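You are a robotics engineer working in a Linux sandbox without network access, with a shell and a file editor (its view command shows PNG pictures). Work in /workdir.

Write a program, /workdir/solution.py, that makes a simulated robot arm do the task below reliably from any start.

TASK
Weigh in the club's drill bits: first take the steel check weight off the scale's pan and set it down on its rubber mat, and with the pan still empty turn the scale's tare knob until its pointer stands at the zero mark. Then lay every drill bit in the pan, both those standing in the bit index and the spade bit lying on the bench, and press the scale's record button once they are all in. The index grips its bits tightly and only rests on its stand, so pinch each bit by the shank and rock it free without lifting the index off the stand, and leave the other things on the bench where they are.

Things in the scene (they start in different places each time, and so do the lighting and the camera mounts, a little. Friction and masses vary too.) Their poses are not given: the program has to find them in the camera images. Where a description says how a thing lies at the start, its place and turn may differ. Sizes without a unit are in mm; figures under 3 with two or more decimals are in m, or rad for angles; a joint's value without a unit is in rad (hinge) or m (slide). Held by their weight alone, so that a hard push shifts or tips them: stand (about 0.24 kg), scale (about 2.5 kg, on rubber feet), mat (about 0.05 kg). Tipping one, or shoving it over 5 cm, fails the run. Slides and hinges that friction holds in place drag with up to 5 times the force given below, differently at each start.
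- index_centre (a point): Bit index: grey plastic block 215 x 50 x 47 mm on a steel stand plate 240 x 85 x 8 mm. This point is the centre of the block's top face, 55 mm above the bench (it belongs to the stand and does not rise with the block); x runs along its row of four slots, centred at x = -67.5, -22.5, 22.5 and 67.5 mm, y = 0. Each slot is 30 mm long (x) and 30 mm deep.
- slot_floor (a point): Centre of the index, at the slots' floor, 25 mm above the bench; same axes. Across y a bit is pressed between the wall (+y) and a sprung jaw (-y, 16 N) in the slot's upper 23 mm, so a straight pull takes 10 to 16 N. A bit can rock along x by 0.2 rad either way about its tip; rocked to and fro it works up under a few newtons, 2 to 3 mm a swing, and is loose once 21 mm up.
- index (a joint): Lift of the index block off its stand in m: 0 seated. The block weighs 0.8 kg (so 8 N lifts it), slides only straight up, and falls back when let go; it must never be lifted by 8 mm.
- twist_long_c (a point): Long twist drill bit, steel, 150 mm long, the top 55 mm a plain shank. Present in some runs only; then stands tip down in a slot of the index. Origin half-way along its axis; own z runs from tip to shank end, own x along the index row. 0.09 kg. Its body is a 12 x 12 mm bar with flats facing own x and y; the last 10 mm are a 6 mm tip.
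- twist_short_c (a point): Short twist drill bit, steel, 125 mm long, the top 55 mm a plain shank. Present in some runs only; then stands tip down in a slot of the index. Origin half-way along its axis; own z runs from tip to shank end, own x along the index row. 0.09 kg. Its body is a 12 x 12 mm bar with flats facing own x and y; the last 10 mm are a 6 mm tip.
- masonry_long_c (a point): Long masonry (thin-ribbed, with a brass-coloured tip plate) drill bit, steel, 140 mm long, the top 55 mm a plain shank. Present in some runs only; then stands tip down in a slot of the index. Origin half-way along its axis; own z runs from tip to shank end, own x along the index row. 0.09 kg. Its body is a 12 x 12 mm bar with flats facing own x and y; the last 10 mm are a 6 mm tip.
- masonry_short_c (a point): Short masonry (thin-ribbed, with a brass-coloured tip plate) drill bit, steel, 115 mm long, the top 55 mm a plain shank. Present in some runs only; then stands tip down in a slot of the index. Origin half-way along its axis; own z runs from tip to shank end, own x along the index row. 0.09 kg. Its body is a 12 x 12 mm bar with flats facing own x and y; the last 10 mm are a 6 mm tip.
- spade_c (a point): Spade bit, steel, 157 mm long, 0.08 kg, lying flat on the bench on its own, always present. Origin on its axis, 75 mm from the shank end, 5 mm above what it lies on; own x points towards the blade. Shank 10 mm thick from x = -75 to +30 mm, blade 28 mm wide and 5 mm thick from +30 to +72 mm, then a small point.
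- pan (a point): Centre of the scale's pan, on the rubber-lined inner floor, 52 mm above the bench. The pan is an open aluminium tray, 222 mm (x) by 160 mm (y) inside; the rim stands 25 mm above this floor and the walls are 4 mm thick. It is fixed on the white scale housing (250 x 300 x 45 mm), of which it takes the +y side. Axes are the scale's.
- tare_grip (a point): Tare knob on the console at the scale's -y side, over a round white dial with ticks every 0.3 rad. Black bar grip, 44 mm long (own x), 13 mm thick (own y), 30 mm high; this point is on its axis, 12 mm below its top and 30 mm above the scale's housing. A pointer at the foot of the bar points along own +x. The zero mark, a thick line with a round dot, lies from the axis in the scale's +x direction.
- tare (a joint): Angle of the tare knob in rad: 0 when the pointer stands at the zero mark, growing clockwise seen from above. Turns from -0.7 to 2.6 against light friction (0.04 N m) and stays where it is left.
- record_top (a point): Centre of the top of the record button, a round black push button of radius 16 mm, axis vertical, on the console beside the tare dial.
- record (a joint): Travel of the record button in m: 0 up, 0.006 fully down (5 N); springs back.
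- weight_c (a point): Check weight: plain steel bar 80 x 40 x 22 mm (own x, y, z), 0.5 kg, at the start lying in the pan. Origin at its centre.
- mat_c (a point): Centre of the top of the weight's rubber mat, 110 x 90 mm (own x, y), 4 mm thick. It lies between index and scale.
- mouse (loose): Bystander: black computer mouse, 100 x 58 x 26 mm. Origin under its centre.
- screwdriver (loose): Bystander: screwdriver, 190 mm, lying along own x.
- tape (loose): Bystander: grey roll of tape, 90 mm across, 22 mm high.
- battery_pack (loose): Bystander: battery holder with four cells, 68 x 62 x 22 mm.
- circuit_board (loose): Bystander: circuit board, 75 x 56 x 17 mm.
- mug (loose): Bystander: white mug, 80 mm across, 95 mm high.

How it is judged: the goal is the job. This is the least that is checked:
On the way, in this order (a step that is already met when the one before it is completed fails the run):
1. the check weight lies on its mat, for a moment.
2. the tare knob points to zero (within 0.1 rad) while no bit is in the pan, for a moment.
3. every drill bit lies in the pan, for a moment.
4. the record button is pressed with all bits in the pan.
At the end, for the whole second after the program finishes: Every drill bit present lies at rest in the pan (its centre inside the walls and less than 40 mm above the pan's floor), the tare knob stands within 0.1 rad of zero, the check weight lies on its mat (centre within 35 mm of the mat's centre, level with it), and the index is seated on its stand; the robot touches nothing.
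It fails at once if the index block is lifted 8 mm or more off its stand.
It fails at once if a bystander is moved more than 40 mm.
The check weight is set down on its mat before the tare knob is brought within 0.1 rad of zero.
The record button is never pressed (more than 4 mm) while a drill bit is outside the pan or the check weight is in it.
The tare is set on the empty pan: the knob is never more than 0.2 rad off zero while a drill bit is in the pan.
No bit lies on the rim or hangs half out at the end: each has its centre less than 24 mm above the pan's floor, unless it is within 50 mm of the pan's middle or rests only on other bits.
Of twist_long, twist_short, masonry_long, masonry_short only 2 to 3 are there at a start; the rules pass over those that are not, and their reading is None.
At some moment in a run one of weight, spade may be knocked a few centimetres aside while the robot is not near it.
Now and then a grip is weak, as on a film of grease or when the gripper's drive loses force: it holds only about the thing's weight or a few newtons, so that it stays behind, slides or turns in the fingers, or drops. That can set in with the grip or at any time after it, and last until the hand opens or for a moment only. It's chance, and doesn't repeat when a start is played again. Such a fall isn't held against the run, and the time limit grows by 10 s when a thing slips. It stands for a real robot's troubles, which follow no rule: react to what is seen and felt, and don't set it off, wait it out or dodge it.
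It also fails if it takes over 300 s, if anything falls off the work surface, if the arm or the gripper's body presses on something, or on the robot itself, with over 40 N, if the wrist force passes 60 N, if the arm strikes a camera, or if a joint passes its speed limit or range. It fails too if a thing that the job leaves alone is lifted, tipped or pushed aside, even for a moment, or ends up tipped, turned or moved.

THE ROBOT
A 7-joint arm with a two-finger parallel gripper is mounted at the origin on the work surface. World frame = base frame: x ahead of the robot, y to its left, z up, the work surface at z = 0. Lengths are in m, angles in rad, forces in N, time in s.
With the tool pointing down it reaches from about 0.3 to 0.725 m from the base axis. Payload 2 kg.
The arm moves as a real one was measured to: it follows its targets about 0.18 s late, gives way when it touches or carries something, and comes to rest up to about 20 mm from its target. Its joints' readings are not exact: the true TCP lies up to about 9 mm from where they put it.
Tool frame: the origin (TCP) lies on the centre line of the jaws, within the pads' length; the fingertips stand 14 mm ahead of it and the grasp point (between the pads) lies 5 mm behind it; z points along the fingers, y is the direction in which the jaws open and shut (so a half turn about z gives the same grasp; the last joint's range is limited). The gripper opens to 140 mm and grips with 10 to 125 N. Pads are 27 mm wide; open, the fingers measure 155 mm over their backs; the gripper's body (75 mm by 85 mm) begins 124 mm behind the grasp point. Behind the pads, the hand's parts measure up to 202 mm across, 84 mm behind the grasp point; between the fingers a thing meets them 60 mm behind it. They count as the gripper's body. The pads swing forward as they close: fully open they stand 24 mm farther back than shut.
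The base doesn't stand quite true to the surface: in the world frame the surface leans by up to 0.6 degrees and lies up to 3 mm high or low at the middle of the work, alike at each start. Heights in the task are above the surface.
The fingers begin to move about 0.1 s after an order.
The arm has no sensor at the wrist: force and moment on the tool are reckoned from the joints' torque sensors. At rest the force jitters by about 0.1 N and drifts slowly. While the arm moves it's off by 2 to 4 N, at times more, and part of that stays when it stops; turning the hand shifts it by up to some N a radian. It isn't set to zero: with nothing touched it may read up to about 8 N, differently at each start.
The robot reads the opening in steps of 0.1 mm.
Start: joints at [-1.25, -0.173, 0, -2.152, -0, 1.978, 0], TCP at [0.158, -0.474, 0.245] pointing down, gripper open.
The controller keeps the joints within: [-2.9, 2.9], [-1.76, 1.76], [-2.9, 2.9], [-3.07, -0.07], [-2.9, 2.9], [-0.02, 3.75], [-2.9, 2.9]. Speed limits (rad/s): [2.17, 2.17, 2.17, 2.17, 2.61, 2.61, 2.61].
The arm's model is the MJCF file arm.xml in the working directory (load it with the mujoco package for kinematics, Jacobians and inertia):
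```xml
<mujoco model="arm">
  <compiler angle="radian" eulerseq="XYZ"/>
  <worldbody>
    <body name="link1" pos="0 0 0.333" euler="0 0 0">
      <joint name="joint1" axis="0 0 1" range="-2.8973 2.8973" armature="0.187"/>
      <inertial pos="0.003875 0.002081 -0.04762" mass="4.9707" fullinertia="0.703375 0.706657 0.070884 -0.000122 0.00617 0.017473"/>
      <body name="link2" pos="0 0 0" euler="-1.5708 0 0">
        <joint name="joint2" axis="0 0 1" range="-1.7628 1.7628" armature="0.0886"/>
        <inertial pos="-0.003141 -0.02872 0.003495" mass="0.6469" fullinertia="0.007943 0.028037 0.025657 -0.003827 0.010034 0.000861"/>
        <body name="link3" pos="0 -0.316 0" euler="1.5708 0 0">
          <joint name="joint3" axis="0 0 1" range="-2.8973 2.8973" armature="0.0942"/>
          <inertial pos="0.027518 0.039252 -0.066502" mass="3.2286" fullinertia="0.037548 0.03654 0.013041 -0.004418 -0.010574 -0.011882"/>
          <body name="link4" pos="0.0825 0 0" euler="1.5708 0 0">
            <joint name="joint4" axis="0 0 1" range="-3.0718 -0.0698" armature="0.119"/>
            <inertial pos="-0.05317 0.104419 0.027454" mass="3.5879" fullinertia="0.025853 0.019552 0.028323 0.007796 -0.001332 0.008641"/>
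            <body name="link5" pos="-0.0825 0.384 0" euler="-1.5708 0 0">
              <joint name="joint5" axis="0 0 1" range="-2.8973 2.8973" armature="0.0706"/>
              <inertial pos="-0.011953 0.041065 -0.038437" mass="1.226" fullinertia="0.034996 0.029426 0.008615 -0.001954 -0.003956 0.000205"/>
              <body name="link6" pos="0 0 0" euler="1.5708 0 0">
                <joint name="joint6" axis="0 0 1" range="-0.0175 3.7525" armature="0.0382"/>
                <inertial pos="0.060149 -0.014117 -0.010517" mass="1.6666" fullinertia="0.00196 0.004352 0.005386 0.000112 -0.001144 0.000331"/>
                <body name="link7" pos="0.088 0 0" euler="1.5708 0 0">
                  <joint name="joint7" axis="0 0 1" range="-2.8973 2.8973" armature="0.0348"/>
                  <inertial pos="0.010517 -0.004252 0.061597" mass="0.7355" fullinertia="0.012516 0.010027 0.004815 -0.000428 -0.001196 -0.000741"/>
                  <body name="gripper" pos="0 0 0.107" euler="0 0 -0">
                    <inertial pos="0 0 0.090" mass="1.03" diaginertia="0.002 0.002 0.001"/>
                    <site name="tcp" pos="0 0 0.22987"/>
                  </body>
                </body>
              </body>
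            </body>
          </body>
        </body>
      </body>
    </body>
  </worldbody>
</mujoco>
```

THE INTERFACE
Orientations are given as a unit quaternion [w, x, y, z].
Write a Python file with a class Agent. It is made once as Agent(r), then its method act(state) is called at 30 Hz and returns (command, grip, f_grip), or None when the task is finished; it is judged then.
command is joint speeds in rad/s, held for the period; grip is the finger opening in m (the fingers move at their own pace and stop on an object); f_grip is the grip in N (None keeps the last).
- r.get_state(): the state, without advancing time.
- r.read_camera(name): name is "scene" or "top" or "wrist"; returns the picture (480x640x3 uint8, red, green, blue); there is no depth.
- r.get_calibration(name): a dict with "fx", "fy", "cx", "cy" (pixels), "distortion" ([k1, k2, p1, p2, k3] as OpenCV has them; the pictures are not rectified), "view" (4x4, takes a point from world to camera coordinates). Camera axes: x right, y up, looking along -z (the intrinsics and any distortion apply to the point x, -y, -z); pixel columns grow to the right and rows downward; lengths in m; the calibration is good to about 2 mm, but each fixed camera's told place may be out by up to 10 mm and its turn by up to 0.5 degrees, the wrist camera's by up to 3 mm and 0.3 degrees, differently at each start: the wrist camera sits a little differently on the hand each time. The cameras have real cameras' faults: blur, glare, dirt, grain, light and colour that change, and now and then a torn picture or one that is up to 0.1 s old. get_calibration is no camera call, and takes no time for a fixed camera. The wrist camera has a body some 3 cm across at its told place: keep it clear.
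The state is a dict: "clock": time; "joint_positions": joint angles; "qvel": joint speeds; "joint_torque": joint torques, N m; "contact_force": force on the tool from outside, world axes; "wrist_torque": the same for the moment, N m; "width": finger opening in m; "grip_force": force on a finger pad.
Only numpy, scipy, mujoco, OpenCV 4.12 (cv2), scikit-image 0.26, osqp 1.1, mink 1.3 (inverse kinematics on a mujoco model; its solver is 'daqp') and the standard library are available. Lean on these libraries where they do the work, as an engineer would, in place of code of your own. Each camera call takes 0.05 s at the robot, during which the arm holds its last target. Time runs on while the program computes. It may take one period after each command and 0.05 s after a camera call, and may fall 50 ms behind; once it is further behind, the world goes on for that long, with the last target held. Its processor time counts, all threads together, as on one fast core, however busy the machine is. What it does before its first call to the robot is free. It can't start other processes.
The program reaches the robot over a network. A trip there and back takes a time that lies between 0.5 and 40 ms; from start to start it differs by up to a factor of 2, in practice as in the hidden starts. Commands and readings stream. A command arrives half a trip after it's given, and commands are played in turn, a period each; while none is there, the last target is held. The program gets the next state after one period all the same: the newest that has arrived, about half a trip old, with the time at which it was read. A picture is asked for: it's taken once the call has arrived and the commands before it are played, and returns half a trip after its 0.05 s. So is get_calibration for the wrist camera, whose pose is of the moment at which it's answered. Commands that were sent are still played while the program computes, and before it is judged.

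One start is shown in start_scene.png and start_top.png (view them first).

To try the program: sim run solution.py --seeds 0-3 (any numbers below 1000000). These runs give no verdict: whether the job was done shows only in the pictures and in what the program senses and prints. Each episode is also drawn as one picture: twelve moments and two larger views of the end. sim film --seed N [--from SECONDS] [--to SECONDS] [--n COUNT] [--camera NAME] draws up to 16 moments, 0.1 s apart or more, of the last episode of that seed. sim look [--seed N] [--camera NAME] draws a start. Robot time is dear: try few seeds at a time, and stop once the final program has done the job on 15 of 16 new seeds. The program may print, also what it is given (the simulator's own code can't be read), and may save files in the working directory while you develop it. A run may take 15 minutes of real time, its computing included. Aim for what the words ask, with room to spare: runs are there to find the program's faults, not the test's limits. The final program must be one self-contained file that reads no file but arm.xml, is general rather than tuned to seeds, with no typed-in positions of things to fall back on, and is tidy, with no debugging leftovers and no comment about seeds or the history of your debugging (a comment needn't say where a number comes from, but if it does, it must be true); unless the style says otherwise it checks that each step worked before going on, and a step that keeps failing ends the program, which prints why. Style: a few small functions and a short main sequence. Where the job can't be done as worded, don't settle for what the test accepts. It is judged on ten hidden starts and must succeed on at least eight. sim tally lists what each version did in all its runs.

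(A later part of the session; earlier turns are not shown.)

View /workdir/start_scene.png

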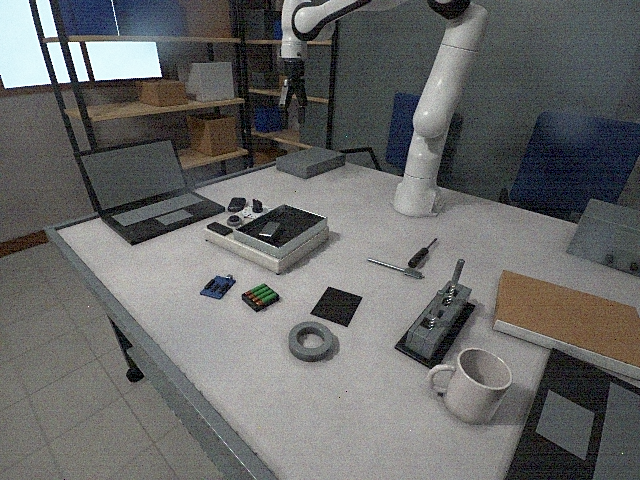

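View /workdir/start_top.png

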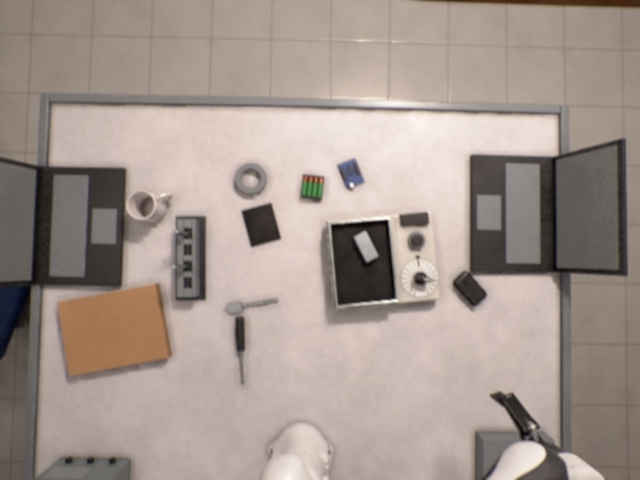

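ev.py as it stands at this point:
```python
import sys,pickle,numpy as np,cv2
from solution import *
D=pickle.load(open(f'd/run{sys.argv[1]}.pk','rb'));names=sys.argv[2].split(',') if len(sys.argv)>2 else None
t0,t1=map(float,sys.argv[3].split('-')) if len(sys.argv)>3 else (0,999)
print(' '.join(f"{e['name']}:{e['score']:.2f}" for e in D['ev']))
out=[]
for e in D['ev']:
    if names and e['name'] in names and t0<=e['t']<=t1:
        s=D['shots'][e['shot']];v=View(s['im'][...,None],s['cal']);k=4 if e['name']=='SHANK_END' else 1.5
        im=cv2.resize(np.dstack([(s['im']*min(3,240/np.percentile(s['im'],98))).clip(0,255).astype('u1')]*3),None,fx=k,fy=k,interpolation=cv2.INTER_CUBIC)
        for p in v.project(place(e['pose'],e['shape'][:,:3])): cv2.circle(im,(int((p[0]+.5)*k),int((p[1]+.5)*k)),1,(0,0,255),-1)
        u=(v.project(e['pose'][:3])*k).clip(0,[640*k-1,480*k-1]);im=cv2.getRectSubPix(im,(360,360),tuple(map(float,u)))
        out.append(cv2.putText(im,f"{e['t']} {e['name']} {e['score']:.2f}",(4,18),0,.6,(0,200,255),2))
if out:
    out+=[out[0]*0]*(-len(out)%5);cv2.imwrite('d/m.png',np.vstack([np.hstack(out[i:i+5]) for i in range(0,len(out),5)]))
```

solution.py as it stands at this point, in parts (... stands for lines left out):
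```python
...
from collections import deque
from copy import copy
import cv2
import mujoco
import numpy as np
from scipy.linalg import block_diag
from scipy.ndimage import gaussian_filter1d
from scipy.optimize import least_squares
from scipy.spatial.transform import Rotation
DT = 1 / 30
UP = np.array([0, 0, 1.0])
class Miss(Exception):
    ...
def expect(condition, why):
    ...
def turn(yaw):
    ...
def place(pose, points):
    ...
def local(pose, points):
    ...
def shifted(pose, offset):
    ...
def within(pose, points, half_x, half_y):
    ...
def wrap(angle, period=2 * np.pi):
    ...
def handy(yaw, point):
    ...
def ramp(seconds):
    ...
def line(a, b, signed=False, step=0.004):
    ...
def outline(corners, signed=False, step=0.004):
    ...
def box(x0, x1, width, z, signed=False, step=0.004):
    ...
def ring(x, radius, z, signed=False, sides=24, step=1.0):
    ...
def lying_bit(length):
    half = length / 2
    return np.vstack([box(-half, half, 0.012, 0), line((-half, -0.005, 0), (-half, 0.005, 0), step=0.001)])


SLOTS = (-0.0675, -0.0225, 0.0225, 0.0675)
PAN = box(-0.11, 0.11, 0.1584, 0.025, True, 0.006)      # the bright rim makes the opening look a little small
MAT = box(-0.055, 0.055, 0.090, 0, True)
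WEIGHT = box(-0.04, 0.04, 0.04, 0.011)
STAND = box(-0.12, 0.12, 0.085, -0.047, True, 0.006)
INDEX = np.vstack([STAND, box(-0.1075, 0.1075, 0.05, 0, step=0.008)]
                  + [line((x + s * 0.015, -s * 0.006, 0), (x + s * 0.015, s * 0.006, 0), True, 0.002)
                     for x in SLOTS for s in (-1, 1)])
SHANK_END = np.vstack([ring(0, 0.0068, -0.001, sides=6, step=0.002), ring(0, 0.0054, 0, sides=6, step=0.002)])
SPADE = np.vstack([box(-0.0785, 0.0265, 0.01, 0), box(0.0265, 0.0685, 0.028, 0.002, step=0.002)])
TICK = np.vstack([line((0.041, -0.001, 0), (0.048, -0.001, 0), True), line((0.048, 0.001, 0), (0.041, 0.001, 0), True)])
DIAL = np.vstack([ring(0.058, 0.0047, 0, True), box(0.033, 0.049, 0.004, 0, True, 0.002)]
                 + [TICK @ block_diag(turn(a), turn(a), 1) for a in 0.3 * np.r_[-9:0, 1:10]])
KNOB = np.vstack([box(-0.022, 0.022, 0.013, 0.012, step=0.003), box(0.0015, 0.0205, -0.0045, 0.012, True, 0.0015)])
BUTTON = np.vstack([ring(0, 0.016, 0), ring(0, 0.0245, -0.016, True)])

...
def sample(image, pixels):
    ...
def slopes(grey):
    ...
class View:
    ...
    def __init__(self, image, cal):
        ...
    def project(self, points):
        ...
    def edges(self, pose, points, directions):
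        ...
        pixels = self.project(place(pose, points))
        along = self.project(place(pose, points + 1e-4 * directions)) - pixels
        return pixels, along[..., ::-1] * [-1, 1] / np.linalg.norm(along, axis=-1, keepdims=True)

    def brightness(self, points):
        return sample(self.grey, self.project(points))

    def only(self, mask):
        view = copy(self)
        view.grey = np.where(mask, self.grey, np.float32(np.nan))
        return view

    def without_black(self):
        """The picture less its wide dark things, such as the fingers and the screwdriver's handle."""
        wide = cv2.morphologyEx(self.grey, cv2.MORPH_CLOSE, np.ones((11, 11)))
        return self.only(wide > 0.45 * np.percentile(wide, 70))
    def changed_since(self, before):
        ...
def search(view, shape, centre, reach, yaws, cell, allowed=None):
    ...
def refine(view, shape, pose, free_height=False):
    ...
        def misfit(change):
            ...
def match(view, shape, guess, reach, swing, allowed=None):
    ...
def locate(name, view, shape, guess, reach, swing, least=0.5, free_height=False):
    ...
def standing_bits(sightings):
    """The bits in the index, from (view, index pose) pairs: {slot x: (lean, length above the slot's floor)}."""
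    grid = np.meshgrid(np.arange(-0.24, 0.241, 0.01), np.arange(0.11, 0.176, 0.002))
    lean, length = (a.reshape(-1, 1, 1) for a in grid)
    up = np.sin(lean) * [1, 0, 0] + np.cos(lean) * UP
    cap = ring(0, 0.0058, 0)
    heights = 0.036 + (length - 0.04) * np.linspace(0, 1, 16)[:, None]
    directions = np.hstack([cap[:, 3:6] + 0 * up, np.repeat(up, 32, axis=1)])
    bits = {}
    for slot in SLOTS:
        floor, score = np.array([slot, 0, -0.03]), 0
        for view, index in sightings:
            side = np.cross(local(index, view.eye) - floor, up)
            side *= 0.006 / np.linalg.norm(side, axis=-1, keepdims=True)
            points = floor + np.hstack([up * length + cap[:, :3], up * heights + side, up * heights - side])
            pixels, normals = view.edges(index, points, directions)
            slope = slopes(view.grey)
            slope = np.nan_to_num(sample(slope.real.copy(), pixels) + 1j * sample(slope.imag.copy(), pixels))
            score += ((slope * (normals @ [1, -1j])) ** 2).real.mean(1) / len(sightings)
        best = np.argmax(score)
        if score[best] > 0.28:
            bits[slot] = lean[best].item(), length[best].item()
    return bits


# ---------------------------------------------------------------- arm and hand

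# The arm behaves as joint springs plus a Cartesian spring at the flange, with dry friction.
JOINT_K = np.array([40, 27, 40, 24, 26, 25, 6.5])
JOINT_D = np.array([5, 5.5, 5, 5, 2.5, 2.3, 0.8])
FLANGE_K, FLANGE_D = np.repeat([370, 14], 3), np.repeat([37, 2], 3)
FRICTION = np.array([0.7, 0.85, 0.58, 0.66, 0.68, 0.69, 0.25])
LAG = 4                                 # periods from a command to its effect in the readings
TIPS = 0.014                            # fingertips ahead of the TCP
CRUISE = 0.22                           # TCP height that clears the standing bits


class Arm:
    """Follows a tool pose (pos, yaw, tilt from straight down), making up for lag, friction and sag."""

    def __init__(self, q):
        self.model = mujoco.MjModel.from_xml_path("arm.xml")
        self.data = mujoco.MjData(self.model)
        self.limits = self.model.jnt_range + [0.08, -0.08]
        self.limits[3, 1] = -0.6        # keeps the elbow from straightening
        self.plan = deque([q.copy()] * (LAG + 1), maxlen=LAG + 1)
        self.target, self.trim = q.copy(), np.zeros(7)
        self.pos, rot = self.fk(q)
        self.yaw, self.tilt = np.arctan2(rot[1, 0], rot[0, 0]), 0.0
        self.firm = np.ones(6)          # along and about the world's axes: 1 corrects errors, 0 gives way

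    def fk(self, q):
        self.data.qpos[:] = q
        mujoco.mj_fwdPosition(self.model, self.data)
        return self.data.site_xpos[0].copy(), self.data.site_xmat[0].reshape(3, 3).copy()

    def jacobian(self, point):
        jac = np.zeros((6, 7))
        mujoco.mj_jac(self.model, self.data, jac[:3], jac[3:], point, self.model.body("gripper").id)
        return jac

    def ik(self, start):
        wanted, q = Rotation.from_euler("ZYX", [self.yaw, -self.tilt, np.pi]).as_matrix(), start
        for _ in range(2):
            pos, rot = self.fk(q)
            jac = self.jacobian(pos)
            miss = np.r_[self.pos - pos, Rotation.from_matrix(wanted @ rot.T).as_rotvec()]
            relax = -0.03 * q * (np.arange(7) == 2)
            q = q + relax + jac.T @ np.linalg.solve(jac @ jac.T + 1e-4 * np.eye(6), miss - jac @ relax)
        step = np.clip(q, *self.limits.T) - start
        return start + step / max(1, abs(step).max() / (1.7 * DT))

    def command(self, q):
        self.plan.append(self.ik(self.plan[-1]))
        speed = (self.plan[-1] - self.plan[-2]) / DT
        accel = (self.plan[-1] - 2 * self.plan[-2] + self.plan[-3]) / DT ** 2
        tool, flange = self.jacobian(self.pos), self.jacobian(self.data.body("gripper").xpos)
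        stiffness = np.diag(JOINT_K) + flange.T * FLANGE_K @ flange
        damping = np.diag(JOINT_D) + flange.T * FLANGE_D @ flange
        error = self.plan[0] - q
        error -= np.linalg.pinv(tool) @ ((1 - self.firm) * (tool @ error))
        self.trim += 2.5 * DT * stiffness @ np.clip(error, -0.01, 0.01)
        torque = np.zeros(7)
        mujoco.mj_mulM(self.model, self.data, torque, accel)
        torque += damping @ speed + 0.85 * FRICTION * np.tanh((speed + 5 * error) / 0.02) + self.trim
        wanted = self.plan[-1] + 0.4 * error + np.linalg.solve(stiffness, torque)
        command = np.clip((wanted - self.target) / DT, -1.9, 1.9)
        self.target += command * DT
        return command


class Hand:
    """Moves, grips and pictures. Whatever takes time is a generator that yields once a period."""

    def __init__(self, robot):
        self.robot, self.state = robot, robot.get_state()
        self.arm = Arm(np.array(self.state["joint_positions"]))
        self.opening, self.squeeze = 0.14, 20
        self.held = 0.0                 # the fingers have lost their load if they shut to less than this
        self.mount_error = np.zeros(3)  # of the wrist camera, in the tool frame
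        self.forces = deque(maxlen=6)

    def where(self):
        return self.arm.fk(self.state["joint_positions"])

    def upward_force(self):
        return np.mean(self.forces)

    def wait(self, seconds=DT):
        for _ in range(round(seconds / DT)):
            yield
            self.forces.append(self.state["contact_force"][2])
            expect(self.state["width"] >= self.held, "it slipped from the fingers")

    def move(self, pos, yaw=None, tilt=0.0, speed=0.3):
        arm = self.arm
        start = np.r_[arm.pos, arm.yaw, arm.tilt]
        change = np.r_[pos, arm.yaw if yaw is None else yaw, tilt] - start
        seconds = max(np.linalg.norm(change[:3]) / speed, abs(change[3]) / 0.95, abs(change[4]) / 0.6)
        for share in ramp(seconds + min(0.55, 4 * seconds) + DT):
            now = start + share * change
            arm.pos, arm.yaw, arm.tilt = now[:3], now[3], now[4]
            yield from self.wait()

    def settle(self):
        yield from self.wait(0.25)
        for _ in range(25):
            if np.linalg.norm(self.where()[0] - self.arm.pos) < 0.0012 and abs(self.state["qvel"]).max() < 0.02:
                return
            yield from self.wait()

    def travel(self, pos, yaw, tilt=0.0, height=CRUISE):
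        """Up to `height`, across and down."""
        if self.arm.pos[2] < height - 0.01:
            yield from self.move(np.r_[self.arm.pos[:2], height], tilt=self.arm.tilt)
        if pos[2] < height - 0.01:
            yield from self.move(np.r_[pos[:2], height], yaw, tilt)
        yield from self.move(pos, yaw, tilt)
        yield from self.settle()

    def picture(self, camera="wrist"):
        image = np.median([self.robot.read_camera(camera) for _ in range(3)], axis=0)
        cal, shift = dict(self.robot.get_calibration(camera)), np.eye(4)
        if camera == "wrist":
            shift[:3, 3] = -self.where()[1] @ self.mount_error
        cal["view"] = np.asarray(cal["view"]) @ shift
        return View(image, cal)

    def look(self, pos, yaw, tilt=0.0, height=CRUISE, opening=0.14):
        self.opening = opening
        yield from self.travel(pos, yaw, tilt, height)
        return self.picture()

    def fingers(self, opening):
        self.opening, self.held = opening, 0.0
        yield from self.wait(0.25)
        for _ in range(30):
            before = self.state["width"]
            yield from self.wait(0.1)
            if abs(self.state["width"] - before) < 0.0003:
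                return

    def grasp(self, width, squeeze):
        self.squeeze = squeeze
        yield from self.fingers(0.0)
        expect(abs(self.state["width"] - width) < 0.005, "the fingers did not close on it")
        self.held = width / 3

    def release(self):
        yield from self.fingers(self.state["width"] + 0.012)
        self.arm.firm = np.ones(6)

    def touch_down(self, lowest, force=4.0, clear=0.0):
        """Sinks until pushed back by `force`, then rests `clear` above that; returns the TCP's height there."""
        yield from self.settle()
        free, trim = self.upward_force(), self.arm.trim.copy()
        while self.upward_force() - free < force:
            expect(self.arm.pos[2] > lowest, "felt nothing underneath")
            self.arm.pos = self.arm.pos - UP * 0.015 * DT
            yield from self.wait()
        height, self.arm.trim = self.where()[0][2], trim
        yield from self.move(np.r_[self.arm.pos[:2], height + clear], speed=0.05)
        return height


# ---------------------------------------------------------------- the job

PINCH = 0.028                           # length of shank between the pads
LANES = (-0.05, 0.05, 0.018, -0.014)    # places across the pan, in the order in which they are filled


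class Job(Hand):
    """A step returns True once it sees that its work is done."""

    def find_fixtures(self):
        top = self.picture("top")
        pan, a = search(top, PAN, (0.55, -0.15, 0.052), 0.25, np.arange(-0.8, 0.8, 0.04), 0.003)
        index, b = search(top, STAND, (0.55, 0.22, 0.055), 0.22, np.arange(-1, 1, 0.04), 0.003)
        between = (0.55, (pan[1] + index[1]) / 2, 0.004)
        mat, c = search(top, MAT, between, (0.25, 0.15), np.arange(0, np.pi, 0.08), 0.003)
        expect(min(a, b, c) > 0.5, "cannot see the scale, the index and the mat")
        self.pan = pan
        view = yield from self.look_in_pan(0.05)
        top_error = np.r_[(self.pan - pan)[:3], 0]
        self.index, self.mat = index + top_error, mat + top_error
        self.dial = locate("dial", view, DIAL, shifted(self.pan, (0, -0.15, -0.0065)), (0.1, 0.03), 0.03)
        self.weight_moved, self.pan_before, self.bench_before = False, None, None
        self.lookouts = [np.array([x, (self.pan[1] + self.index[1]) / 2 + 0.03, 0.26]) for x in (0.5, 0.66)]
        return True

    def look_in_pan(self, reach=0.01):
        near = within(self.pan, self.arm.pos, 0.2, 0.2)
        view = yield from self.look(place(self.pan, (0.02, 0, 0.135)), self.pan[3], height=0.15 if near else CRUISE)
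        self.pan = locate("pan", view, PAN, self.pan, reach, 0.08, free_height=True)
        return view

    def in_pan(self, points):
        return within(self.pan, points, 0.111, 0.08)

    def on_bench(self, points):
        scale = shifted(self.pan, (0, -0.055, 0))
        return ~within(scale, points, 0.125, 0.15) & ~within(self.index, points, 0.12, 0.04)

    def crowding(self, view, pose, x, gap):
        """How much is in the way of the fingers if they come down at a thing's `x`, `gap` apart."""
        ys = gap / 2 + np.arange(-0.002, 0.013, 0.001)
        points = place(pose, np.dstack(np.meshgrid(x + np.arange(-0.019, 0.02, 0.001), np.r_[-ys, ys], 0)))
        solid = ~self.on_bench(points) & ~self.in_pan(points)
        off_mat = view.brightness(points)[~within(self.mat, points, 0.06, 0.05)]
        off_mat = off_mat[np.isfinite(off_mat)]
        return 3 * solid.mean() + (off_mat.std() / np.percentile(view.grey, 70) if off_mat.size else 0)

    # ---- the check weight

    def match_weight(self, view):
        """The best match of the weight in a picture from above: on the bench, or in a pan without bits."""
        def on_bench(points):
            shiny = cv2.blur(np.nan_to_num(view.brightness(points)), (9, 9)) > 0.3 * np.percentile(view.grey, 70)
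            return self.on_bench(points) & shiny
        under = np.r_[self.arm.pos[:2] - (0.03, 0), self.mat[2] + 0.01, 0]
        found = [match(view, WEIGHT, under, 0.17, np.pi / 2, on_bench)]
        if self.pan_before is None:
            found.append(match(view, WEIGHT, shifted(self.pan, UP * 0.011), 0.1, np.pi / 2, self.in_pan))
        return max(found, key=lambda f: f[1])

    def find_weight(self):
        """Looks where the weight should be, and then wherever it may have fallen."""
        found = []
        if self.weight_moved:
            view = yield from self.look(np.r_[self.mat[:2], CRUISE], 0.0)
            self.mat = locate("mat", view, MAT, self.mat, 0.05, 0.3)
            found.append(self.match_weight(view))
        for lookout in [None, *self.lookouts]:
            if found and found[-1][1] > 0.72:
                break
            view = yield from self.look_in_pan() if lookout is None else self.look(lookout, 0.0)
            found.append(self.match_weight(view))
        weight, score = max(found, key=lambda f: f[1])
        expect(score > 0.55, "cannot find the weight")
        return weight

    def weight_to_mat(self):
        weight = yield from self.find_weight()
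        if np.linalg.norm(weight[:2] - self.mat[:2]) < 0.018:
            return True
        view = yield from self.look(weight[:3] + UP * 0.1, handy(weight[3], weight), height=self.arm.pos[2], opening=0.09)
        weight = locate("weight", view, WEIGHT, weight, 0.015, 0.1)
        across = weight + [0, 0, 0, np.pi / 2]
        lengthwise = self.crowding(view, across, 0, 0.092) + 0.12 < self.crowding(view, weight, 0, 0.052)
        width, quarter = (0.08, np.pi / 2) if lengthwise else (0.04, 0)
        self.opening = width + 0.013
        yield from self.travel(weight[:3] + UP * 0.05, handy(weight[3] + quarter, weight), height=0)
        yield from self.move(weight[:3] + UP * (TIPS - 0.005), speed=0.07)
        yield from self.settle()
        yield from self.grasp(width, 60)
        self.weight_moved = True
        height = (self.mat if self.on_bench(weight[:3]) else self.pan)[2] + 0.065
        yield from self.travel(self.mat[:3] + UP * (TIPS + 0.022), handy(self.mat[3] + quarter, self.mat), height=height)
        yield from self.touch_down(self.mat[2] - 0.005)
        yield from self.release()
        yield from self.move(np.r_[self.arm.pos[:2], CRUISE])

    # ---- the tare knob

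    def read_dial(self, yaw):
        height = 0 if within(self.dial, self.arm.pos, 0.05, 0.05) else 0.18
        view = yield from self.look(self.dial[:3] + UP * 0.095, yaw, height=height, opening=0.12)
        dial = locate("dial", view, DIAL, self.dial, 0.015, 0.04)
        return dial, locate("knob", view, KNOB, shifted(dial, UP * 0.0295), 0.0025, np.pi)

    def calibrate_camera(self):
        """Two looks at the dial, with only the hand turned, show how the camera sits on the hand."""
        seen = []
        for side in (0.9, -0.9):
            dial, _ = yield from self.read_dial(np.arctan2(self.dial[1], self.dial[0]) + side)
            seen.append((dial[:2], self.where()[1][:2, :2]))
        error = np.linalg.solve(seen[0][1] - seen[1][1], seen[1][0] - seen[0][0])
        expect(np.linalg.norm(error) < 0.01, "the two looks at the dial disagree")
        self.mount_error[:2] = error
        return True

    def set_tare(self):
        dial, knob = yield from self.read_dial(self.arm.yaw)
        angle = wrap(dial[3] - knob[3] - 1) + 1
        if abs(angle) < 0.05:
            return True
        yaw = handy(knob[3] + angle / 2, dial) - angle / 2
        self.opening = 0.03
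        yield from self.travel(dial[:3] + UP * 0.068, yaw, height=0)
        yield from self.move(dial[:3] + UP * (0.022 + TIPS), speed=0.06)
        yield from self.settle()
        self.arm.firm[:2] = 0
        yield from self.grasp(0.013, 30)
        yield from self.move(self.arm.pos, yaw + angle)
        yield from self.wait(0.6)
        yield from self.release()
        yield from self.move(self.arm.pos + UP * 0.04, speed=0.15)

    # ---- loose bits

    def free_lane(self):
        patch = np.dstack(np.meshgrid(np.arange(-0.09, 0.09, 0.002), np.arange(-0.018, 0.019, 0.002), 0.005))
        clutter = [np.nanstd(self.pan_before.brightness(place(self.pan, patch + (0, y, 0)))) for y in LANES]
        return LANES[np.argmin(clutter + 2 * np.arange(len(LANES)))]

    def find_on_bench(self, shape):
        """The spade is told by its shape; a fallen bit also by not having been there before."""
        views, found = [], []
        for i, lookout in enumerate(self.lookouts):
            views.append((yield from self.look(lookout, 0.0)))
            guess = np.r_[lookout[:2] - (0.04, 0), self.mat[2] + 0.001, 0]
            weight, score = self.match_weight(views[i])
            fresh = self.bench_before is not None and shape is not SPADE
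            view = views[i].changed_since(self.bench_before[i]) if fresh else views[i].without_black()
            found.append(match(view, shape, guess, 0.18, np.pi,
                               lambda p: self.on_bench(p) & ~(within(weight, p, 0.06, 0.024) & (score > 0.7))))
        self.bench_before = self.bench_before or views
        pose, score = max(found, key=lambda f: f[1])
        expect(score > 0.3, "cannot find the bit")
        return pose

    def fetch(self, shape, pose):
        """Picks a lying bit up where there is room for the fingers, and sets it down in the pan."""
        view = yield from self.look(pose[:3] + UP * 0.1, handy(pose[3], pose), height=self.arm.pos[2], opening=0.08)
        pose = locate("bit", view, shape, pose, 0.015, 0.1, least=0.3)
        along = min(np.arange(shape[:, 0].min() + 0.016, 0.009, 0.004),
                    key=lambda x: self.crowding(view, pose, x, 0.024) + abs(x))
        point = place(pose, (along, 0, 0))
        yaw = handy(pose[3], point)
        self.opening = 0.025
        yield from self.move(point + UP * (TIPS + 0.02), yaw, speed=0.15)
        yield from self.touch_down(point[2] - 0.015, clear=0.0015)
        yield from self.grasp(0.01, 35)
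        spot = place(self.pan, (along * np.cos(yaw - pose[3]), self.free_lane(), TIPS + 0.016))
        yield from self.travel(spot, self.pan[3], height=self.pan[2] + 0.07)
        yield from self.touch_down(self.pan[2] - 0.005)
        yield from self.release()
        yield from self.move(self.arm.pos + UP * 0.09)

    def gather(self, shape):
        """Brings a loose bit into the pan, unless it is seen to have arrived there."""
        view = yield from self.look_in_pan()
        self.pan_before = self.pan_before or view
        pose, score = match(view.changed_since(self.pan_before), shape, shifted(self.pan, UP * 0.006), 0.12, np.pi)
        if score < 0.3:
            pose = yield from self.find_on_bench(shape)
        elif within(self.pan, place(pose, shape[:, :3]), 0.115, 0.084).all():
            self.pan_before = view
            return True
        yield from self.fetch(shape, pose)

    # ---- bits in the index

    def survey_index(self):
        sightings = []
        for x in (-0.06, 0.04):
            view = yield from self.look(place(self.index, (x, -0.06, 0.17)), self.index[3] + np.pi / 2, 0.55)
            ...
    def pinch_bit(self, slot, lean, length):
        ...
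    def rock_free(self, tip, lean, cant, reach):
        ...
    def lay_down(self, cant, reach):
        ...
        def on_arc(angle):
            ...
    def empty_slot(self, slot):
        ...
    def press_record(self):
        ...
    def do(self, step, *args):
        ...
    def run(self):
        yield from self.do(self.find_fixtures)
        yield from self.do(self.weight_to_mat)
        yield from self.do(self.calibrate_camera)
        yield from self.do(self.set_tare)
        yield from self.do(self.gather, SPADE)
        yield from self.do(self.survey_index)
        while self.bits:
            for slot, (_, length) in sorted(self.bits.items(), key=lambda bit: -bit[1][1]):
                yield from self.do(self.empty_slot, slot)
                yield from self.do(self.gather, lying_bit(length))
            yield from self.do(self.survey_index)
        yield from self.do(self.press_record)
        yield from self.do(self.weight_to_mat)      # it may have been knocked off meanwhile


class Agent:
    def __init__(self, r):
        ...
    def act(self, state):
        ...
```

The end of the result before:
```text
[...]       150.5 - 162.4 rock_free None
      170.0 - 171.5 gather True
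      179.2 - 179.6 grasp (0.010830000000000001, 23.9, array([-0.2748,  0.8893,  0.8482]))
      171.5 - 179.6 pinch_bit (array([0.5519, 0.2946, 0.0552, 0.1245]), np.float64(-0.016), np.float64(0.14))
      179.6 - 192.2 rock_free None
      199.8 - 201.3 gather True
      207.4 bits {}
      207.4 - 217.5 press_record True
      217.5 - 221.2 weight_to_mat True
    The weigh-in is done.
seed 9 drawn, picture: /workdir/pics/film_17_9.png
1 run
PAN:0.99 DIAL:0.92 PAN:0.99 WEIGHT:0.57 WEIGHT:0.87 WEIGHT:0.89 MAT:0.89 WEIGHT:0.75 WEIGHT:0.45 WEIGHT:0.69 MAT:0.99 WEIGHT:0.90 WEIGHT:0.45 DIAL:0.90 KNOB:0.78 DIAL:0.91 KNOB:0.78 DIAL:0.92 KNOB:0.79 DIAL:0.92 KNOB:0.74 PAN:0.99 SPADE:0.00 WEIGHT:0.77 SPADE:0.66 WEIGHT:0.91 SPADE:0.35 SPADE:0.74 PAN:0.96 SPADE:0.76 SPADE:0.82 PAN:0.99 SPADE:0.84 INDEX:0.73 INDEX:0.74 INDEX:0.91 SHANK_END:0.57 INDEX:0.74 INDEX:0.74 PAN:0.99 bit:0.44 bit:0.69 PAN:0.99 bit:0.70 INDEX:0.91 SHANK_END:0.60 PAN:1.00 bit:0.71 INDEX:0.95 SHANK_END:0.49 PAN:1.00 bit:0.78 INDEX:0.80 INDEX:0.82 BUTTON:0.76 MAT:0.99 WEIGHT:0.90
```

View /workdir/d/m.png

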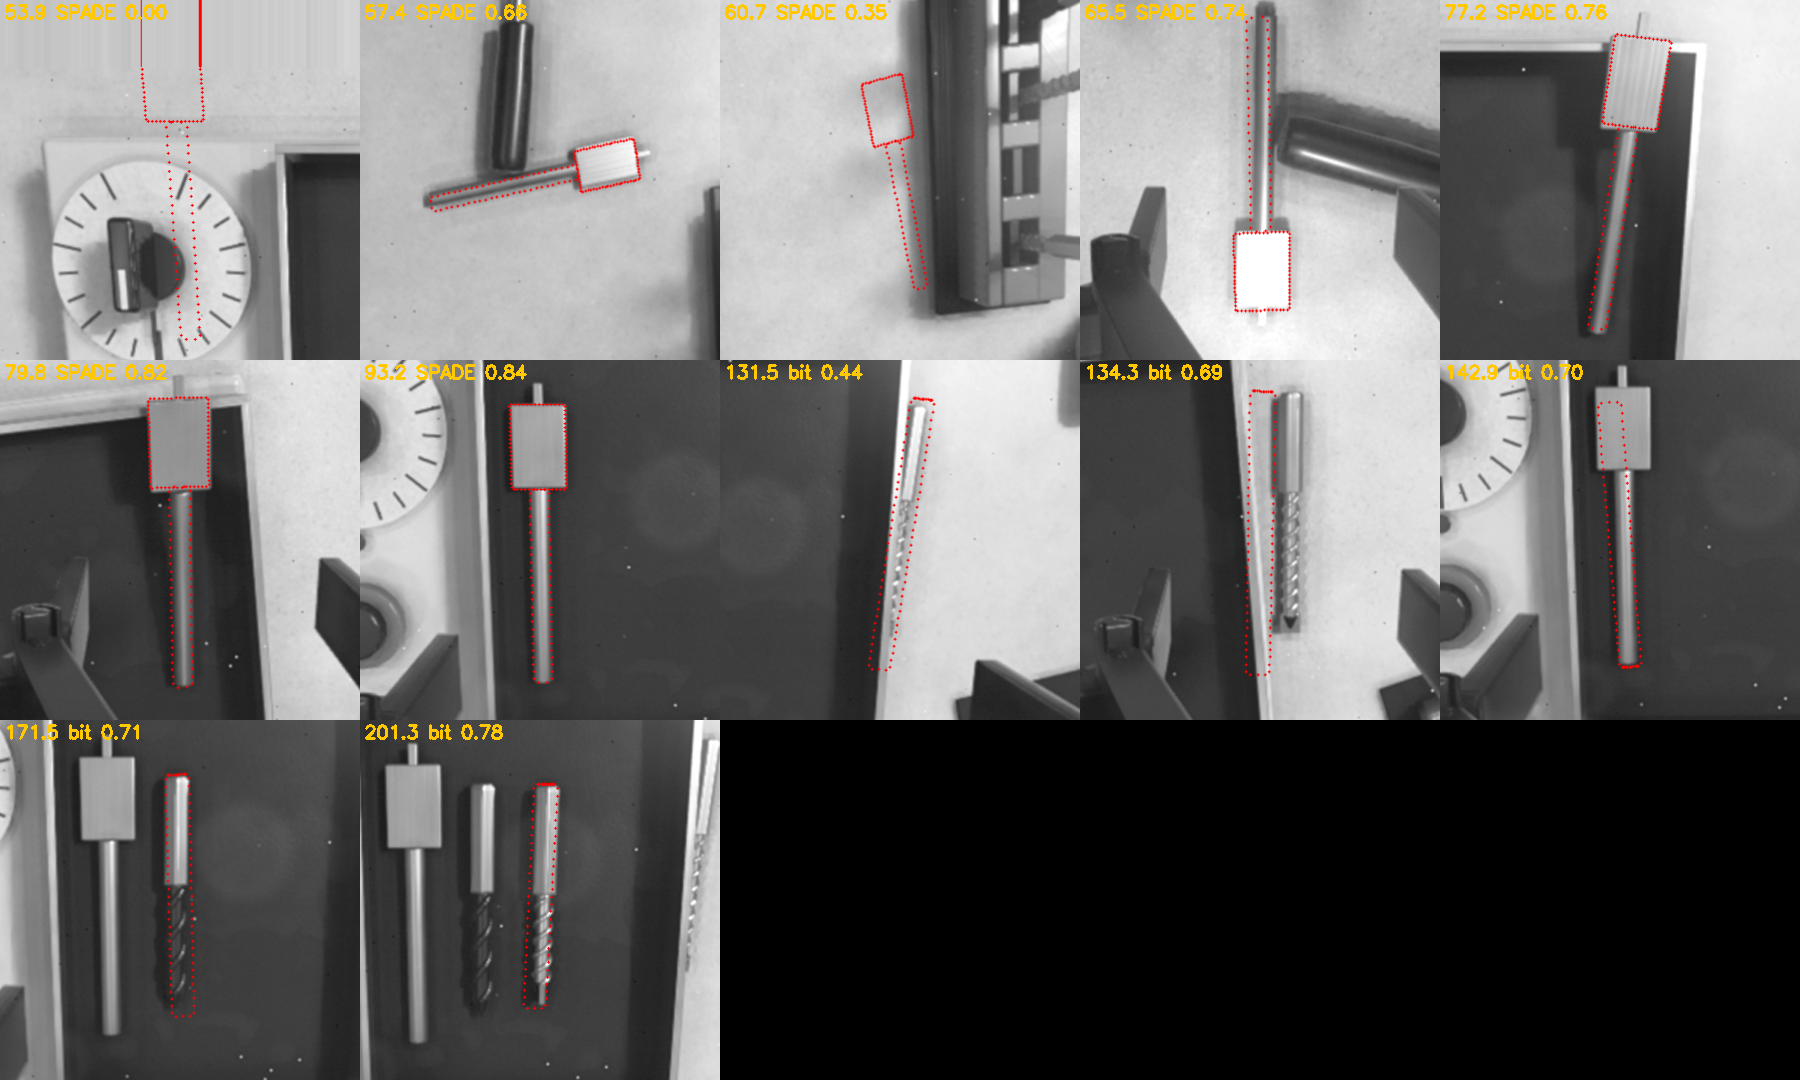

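```bash
cd /workdir; python ev.py 9 WEIGHT 0-70 >/dev/null; cp d/m.png d/m2.png; cat > t12.py <<'E'
import pickle,sys
from solution import *
def pans(seeds):
    for sd in seeds:
        D=pickle.load(open(f'd/run{sd}.pk','rb'))
        for e in D['ev']:
            if e['name']=='PAN' and e['t']>35:
                s=D['shots'][e['shot']];v=View(s['im'][...,None],s['cal']);yield sd,e['t'],v,refine(v,PAN,e['pose'],True)
if __name__=='__main__':
    out=[cv2.putText(np.clip(v.grey[30:370,215:495]*1.3,0,255).astype('u1'),f'{sd} {t}',(5,15),0,.5,128,2) for sd,t,v,p in pans(sys.argv[1:])]
    out+=[out[0]*0]*(-len(out)%7);cv2.imwrite('d/m.png',np.vstack([np.hstack(out[i:i+7]) for i in range(0,len(out),7)]))
E
python t12.py 23 13 5 9
```

View /workdir/d/m.png

View /workdir/d/m2.png

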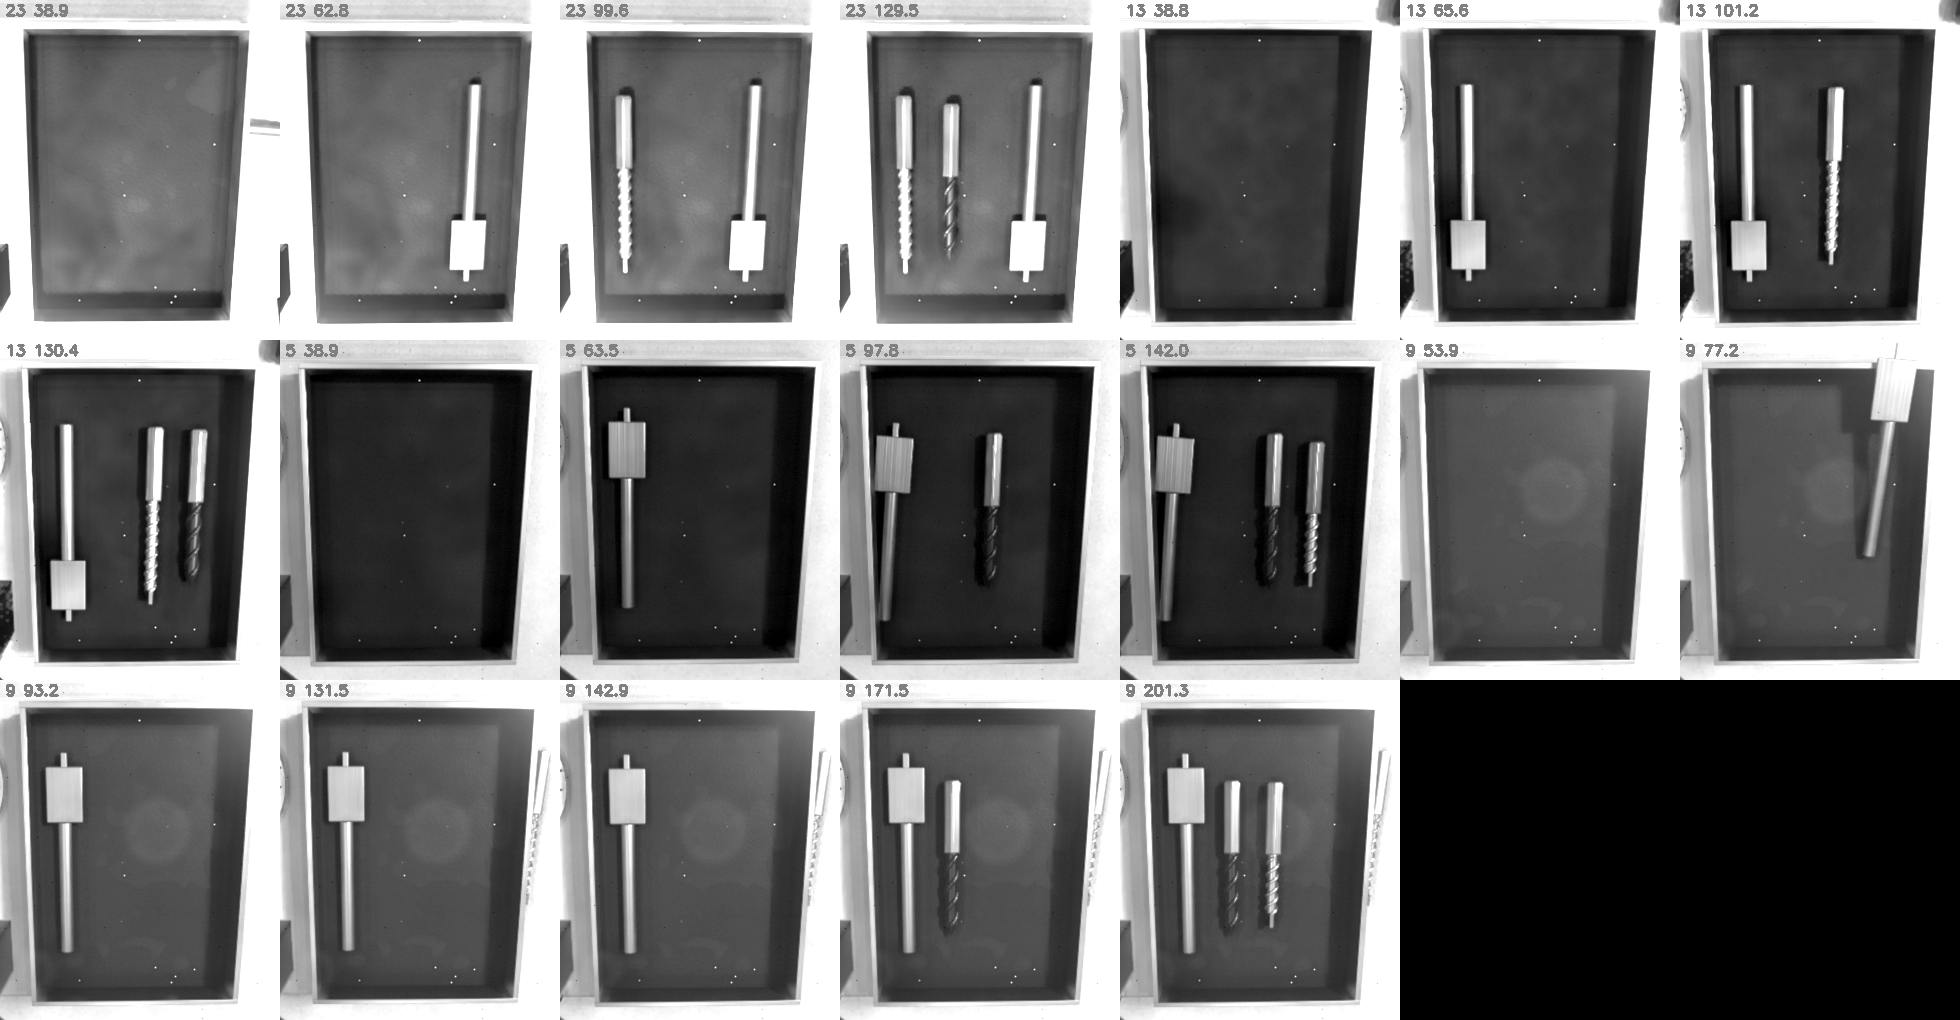

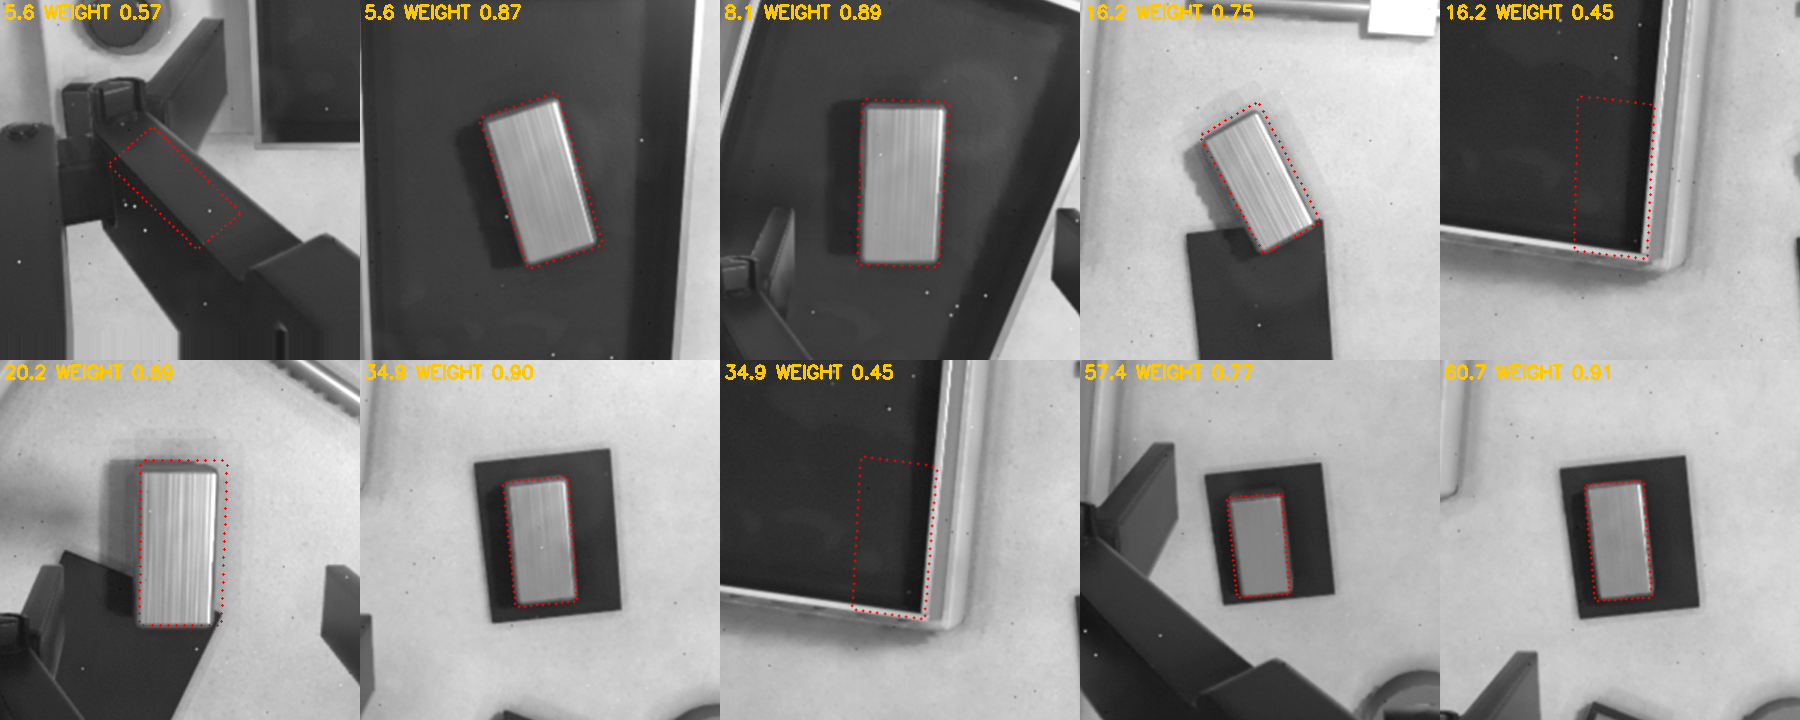

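```bash
cd /workdir; python - <<'E'
s=open('solution.py').read()
def rep(a,b):
    global s
    assert s.count(a)==1,a
    s=s.replace(a,b)
rep('''    half = length / 2
    return np.vstack([box(-half, half, 0.012, 0), line((-half, -0.005, 0), (-half, 0.005, 0), step=0.001)])
''','''    """A bright shank and its flutes."""
    neck = 0.055 - length / 2
    return np.vstack([box(-length / 2, neck, -0.0115, 0, True, 0.002), box(neck, length / 2, 0.011, 0)])


def unsigned(shape):
    return shape * [1, 1, 1, 1, 1, 1, 0]
''')
rep("WEIGHT = box(-0.04, 0.04, 0.04, 0.011)","WEIGHT = box(-0.039, 0.039, 0.038, 0.011)               # its top face, inside the bevel")
rep("SPADE = np.vstack([box(-0.0785, 0.0265, 0.01, 0), box(0.0265, 0.0685, 0.028, 0.002, step=0.002)])","SPADE = np.vstack([box(-0.0785, 0.0265, -0.01, 0, True), box(0.0265, 0.0685, -0.028, 0.002, True, 0.002)])")
rep('''    def only(self, mask):
        view = copy(self)
        view.grey = np.where(mask, self.grey, np.float32(np.nan))
''','''    def only(self, mask, rest=np.nan):
        view = copy(self)
        view.grey = np.where(mask, self.grey, np.float32(rest))
''')
rep('''# ---------------------------------------------------------------- arm and hand
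''','''def pan_contents(view, pan, shapes):
    """A (pose, score) in the pan for each shape; what one of them covers is painted out for the next."""
    def pixels(pose, points):
        return np.int32(np.round(view.project(place(pose, points))))
    free = cv2.fillConvexPoly(np.zeros(view.grey.shape, np.uint8), pixels(pan, PAN[:, :3] * [0.99, 0.99, 1]), 1)
    floor, found = np.median(view.grey[free > 0]), []
    for shape in shapes:
        pose, score = match(view.only(free > 0, floor), shape, shifted(pan, UP * 0.006), (0.11, 0.08), np.pi)
        ribs = np.stack([shape[:, :3], shape[:, :3] * [1, 0, 1]], axis=1)
        cv2.polylines(free, pixels(pose, ribs), False, 0, thickness=6)
        found.append((pose, score))
    return found


# ---------------------------------------------------------------- arm and hand
''')
a=s.index('    def free_lane');b=s.index('    def find_on_bench')
s=s[:a]+'''    def free_lane(self):
        patch = np.dstack(np.meshgrid(np.arange(-0.09, 0.09, 0.002), np.arange(-0.018, 0.019, 0.002), 0.005))
        lanes = np.array([self.pan_view.brightness(place(self.pan, patch + (0, y, 0))) for y in LANES])
        taken = (lanes > 1.5 * np.median(lanes) + 10).mean((1, 2))
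        return LANES[np.argmin(taken + 0.01 * np.arange(len(LANES)))]

'''+s[b:]
rep("found.append(match(view, shape, guess, 0.18, np.pi,","found.append(match(view, unsigned(shape), guess, 0.18, np.pi,")
rep('locate("bit", view, shape, pose,','locate("bit", view, unsigned(shape), pose,')
a=s.index('    def gather');b=s.index('    # ---- bits in the index')
s=s[:a]+'''    def gather(self, shapes):
        """Counts the bits in the pan; fetches the last if one is missing, or one that lies on the rim."""
        self.pan_view = yield from self.look_in_pan()
        for shape, (pose, score) in zip(shapes, pan_contents(self.pan_view, self.pan, shapes)):
            if score < 0.45:
                pose = yield from self.find_on_bench(shapes[-1])
                return (yield from self.fetch(shapes[-1], pose))
            if not within(self.pan, place(pose, shape[:, :3]), 0.116, 0.085).all():
                return (yield from self.fetch(shape, pose))
        return True

'''+s[b:]
s=s.replace("self.pan_before is None","self.pan_view is None").replace("self.weight_moved, self.pan_before, self.bench_before","self.weight_moved, self.pan_view, self.bench_before")
rep('''        yield from self.do(self.gather, SPADE)
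''','''        loose = [SPADE]
        yield from self.do(self.gather, loose)
''')
rep('''                yield from self.do(self.gather, lying_bit(length))
''','''                loose.append(lying_bit(length))
                yield from self.do(self.gather, loose)
''')
open('solution.py','w').write(s)
E
cat > t13.py <<'E'
from t12 import *
import time
np.set_printoptions(precision=3,suppress=True)
for sd,t,v,p in pans(sys.argv[1:]):
    t0=time.time();sh=[SPADE,lying_bit(.142),lying_bit(.128),lying_bit(.118)];F=pan_contents(v,p,sh)
    print(sd,t,*[f"{s:.2f}{'' if within(p,place(q,h[:,:3]),.116,.085).all() else '!'}({local(p,q[:3])[1]*1e3:.0f},{wrap(q[3]-p[3]):.1f})" for (q,s),h in zip(F,sh)],round(time.time()-t0,1))
E
python t13.py 0 23 13 5 9
```

```text
0 39.7 0.50(49,-3.1) 0.48(61,0.0) 0.46!(-31,-1.7) 0.46(63,-3.1) 1.3
0 65.0 0.94(-56,0.0) 0.64(-55,0.0) 0.54(-69,-3.1) 0.50(50,0.0) 1.3
0 100.8 0.94(-56,0.0) 0.82(-19,0.0) 0.63(-37,0.1) 0.63(-56,0.0) 1.3
0 140.2 0.93(-56,0.0) 0.83(-19,0.0) 0.80(13,0.0) 0.64(-38,0.1) 1.3
0 181.7 0.94(-56,0.0) 0.84(-19,0.0) 0.82(13,0.0) 0.79(42,-0.1) 1.3
23 38.9 0.49!(-69,0.0) 0.49!(17,1.6) 0.52(20,-1.5) 0.50!(-58,-1.6) 1.4
23 62.8 0.92(44,-0.0) 0.60!(8,1.7) 0.60(61,3.1) 0.52(-7,1.6) 1.4
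23 99.6 0.92(44,0.0) 0.79(-55,0.0) 0.67(-68,-3.1) 0.61(59,-3.1) 1.8
23 129.5 0.92(44,0.0) 0.78(-55,0.0) 0.83(-23,-0.0) 0.65(-69,-3.1) 1.8
13 38.8 0.57(52,-0.1) 0.57!(81,0.0) 0.51(62,0.1) 0.47!(77,-3.1) 1.7
13 65.6 0.93(-56,0.0) 0.65(-69,0.0) 0.60!(82,0.0) 0.56(55,3.1) 1.7
13 101.2 0.92(-56,0.0) 0.82(12,-0.0) 0.68(-70,0.0) 0.61!(82,0.0) 1.7
13 130.4 0.92(-56,0.0) 0.83(12,-0.0) 0.85(44,0.0) 0.69(-69,0.0) 1.3
5 38.9 0.51(51,-0.0) 0.57(-8,-1.7) 0.51(66,3.0) 0.69!(76,3.0) 1.3
5 63.5 0.92(-55,-3.1) 0.64(-54,-3.1) 0.67(-70,0.0) 0.58(-15,1.7) 1.3
5 97.8 0.90(-69,3.1) 0.78(14,0.0) 0.61(-71,-0.1) 0.54(-5,-1.7) 1.3
5 142.0 0.91(-69,3.1) 0.79(13,0.0) 0.76(41,-0.1) 0.69(52,3.1) 1.3
9 53.9 0.51(15,1.6) 0.49(53,0.0) 0.44(56,-3.1) 0.45(57,-3.1) 1.3
9 77.2 0.87!(50,3.1) 0.46(57,-0.1) 0.45(58,3.1) 0.45(59,3.1) 1.3
9 93.2 0.92(-55,-3.1) 0.64(-55,-3.1) 0.47(-55,-3.1) 0.46(54,0.0) 1.3
9 131.5 0.92(-55,-3.1) 0.64(-55,-3.1) 0.49(-3,-1.6) 0.56!(26,-1.6) 1.3
9 142.9 0.92(-55,-3.1) 0.64(-55,-3.1) 0.49!(22,-1.6) 0.49!(26,-1.5) 1.3
9 171.5 0.92(-55,-3.1) 0.73(-17,0.0) 0.64(-55,-3.1) 0.53(-38,-3.1) 1.4
9 201.3 0.92(-55,-3.1) 0.72(-17,0.1) 0.75(14,0.0) 0.63(-55,-3.1) 1.3
```

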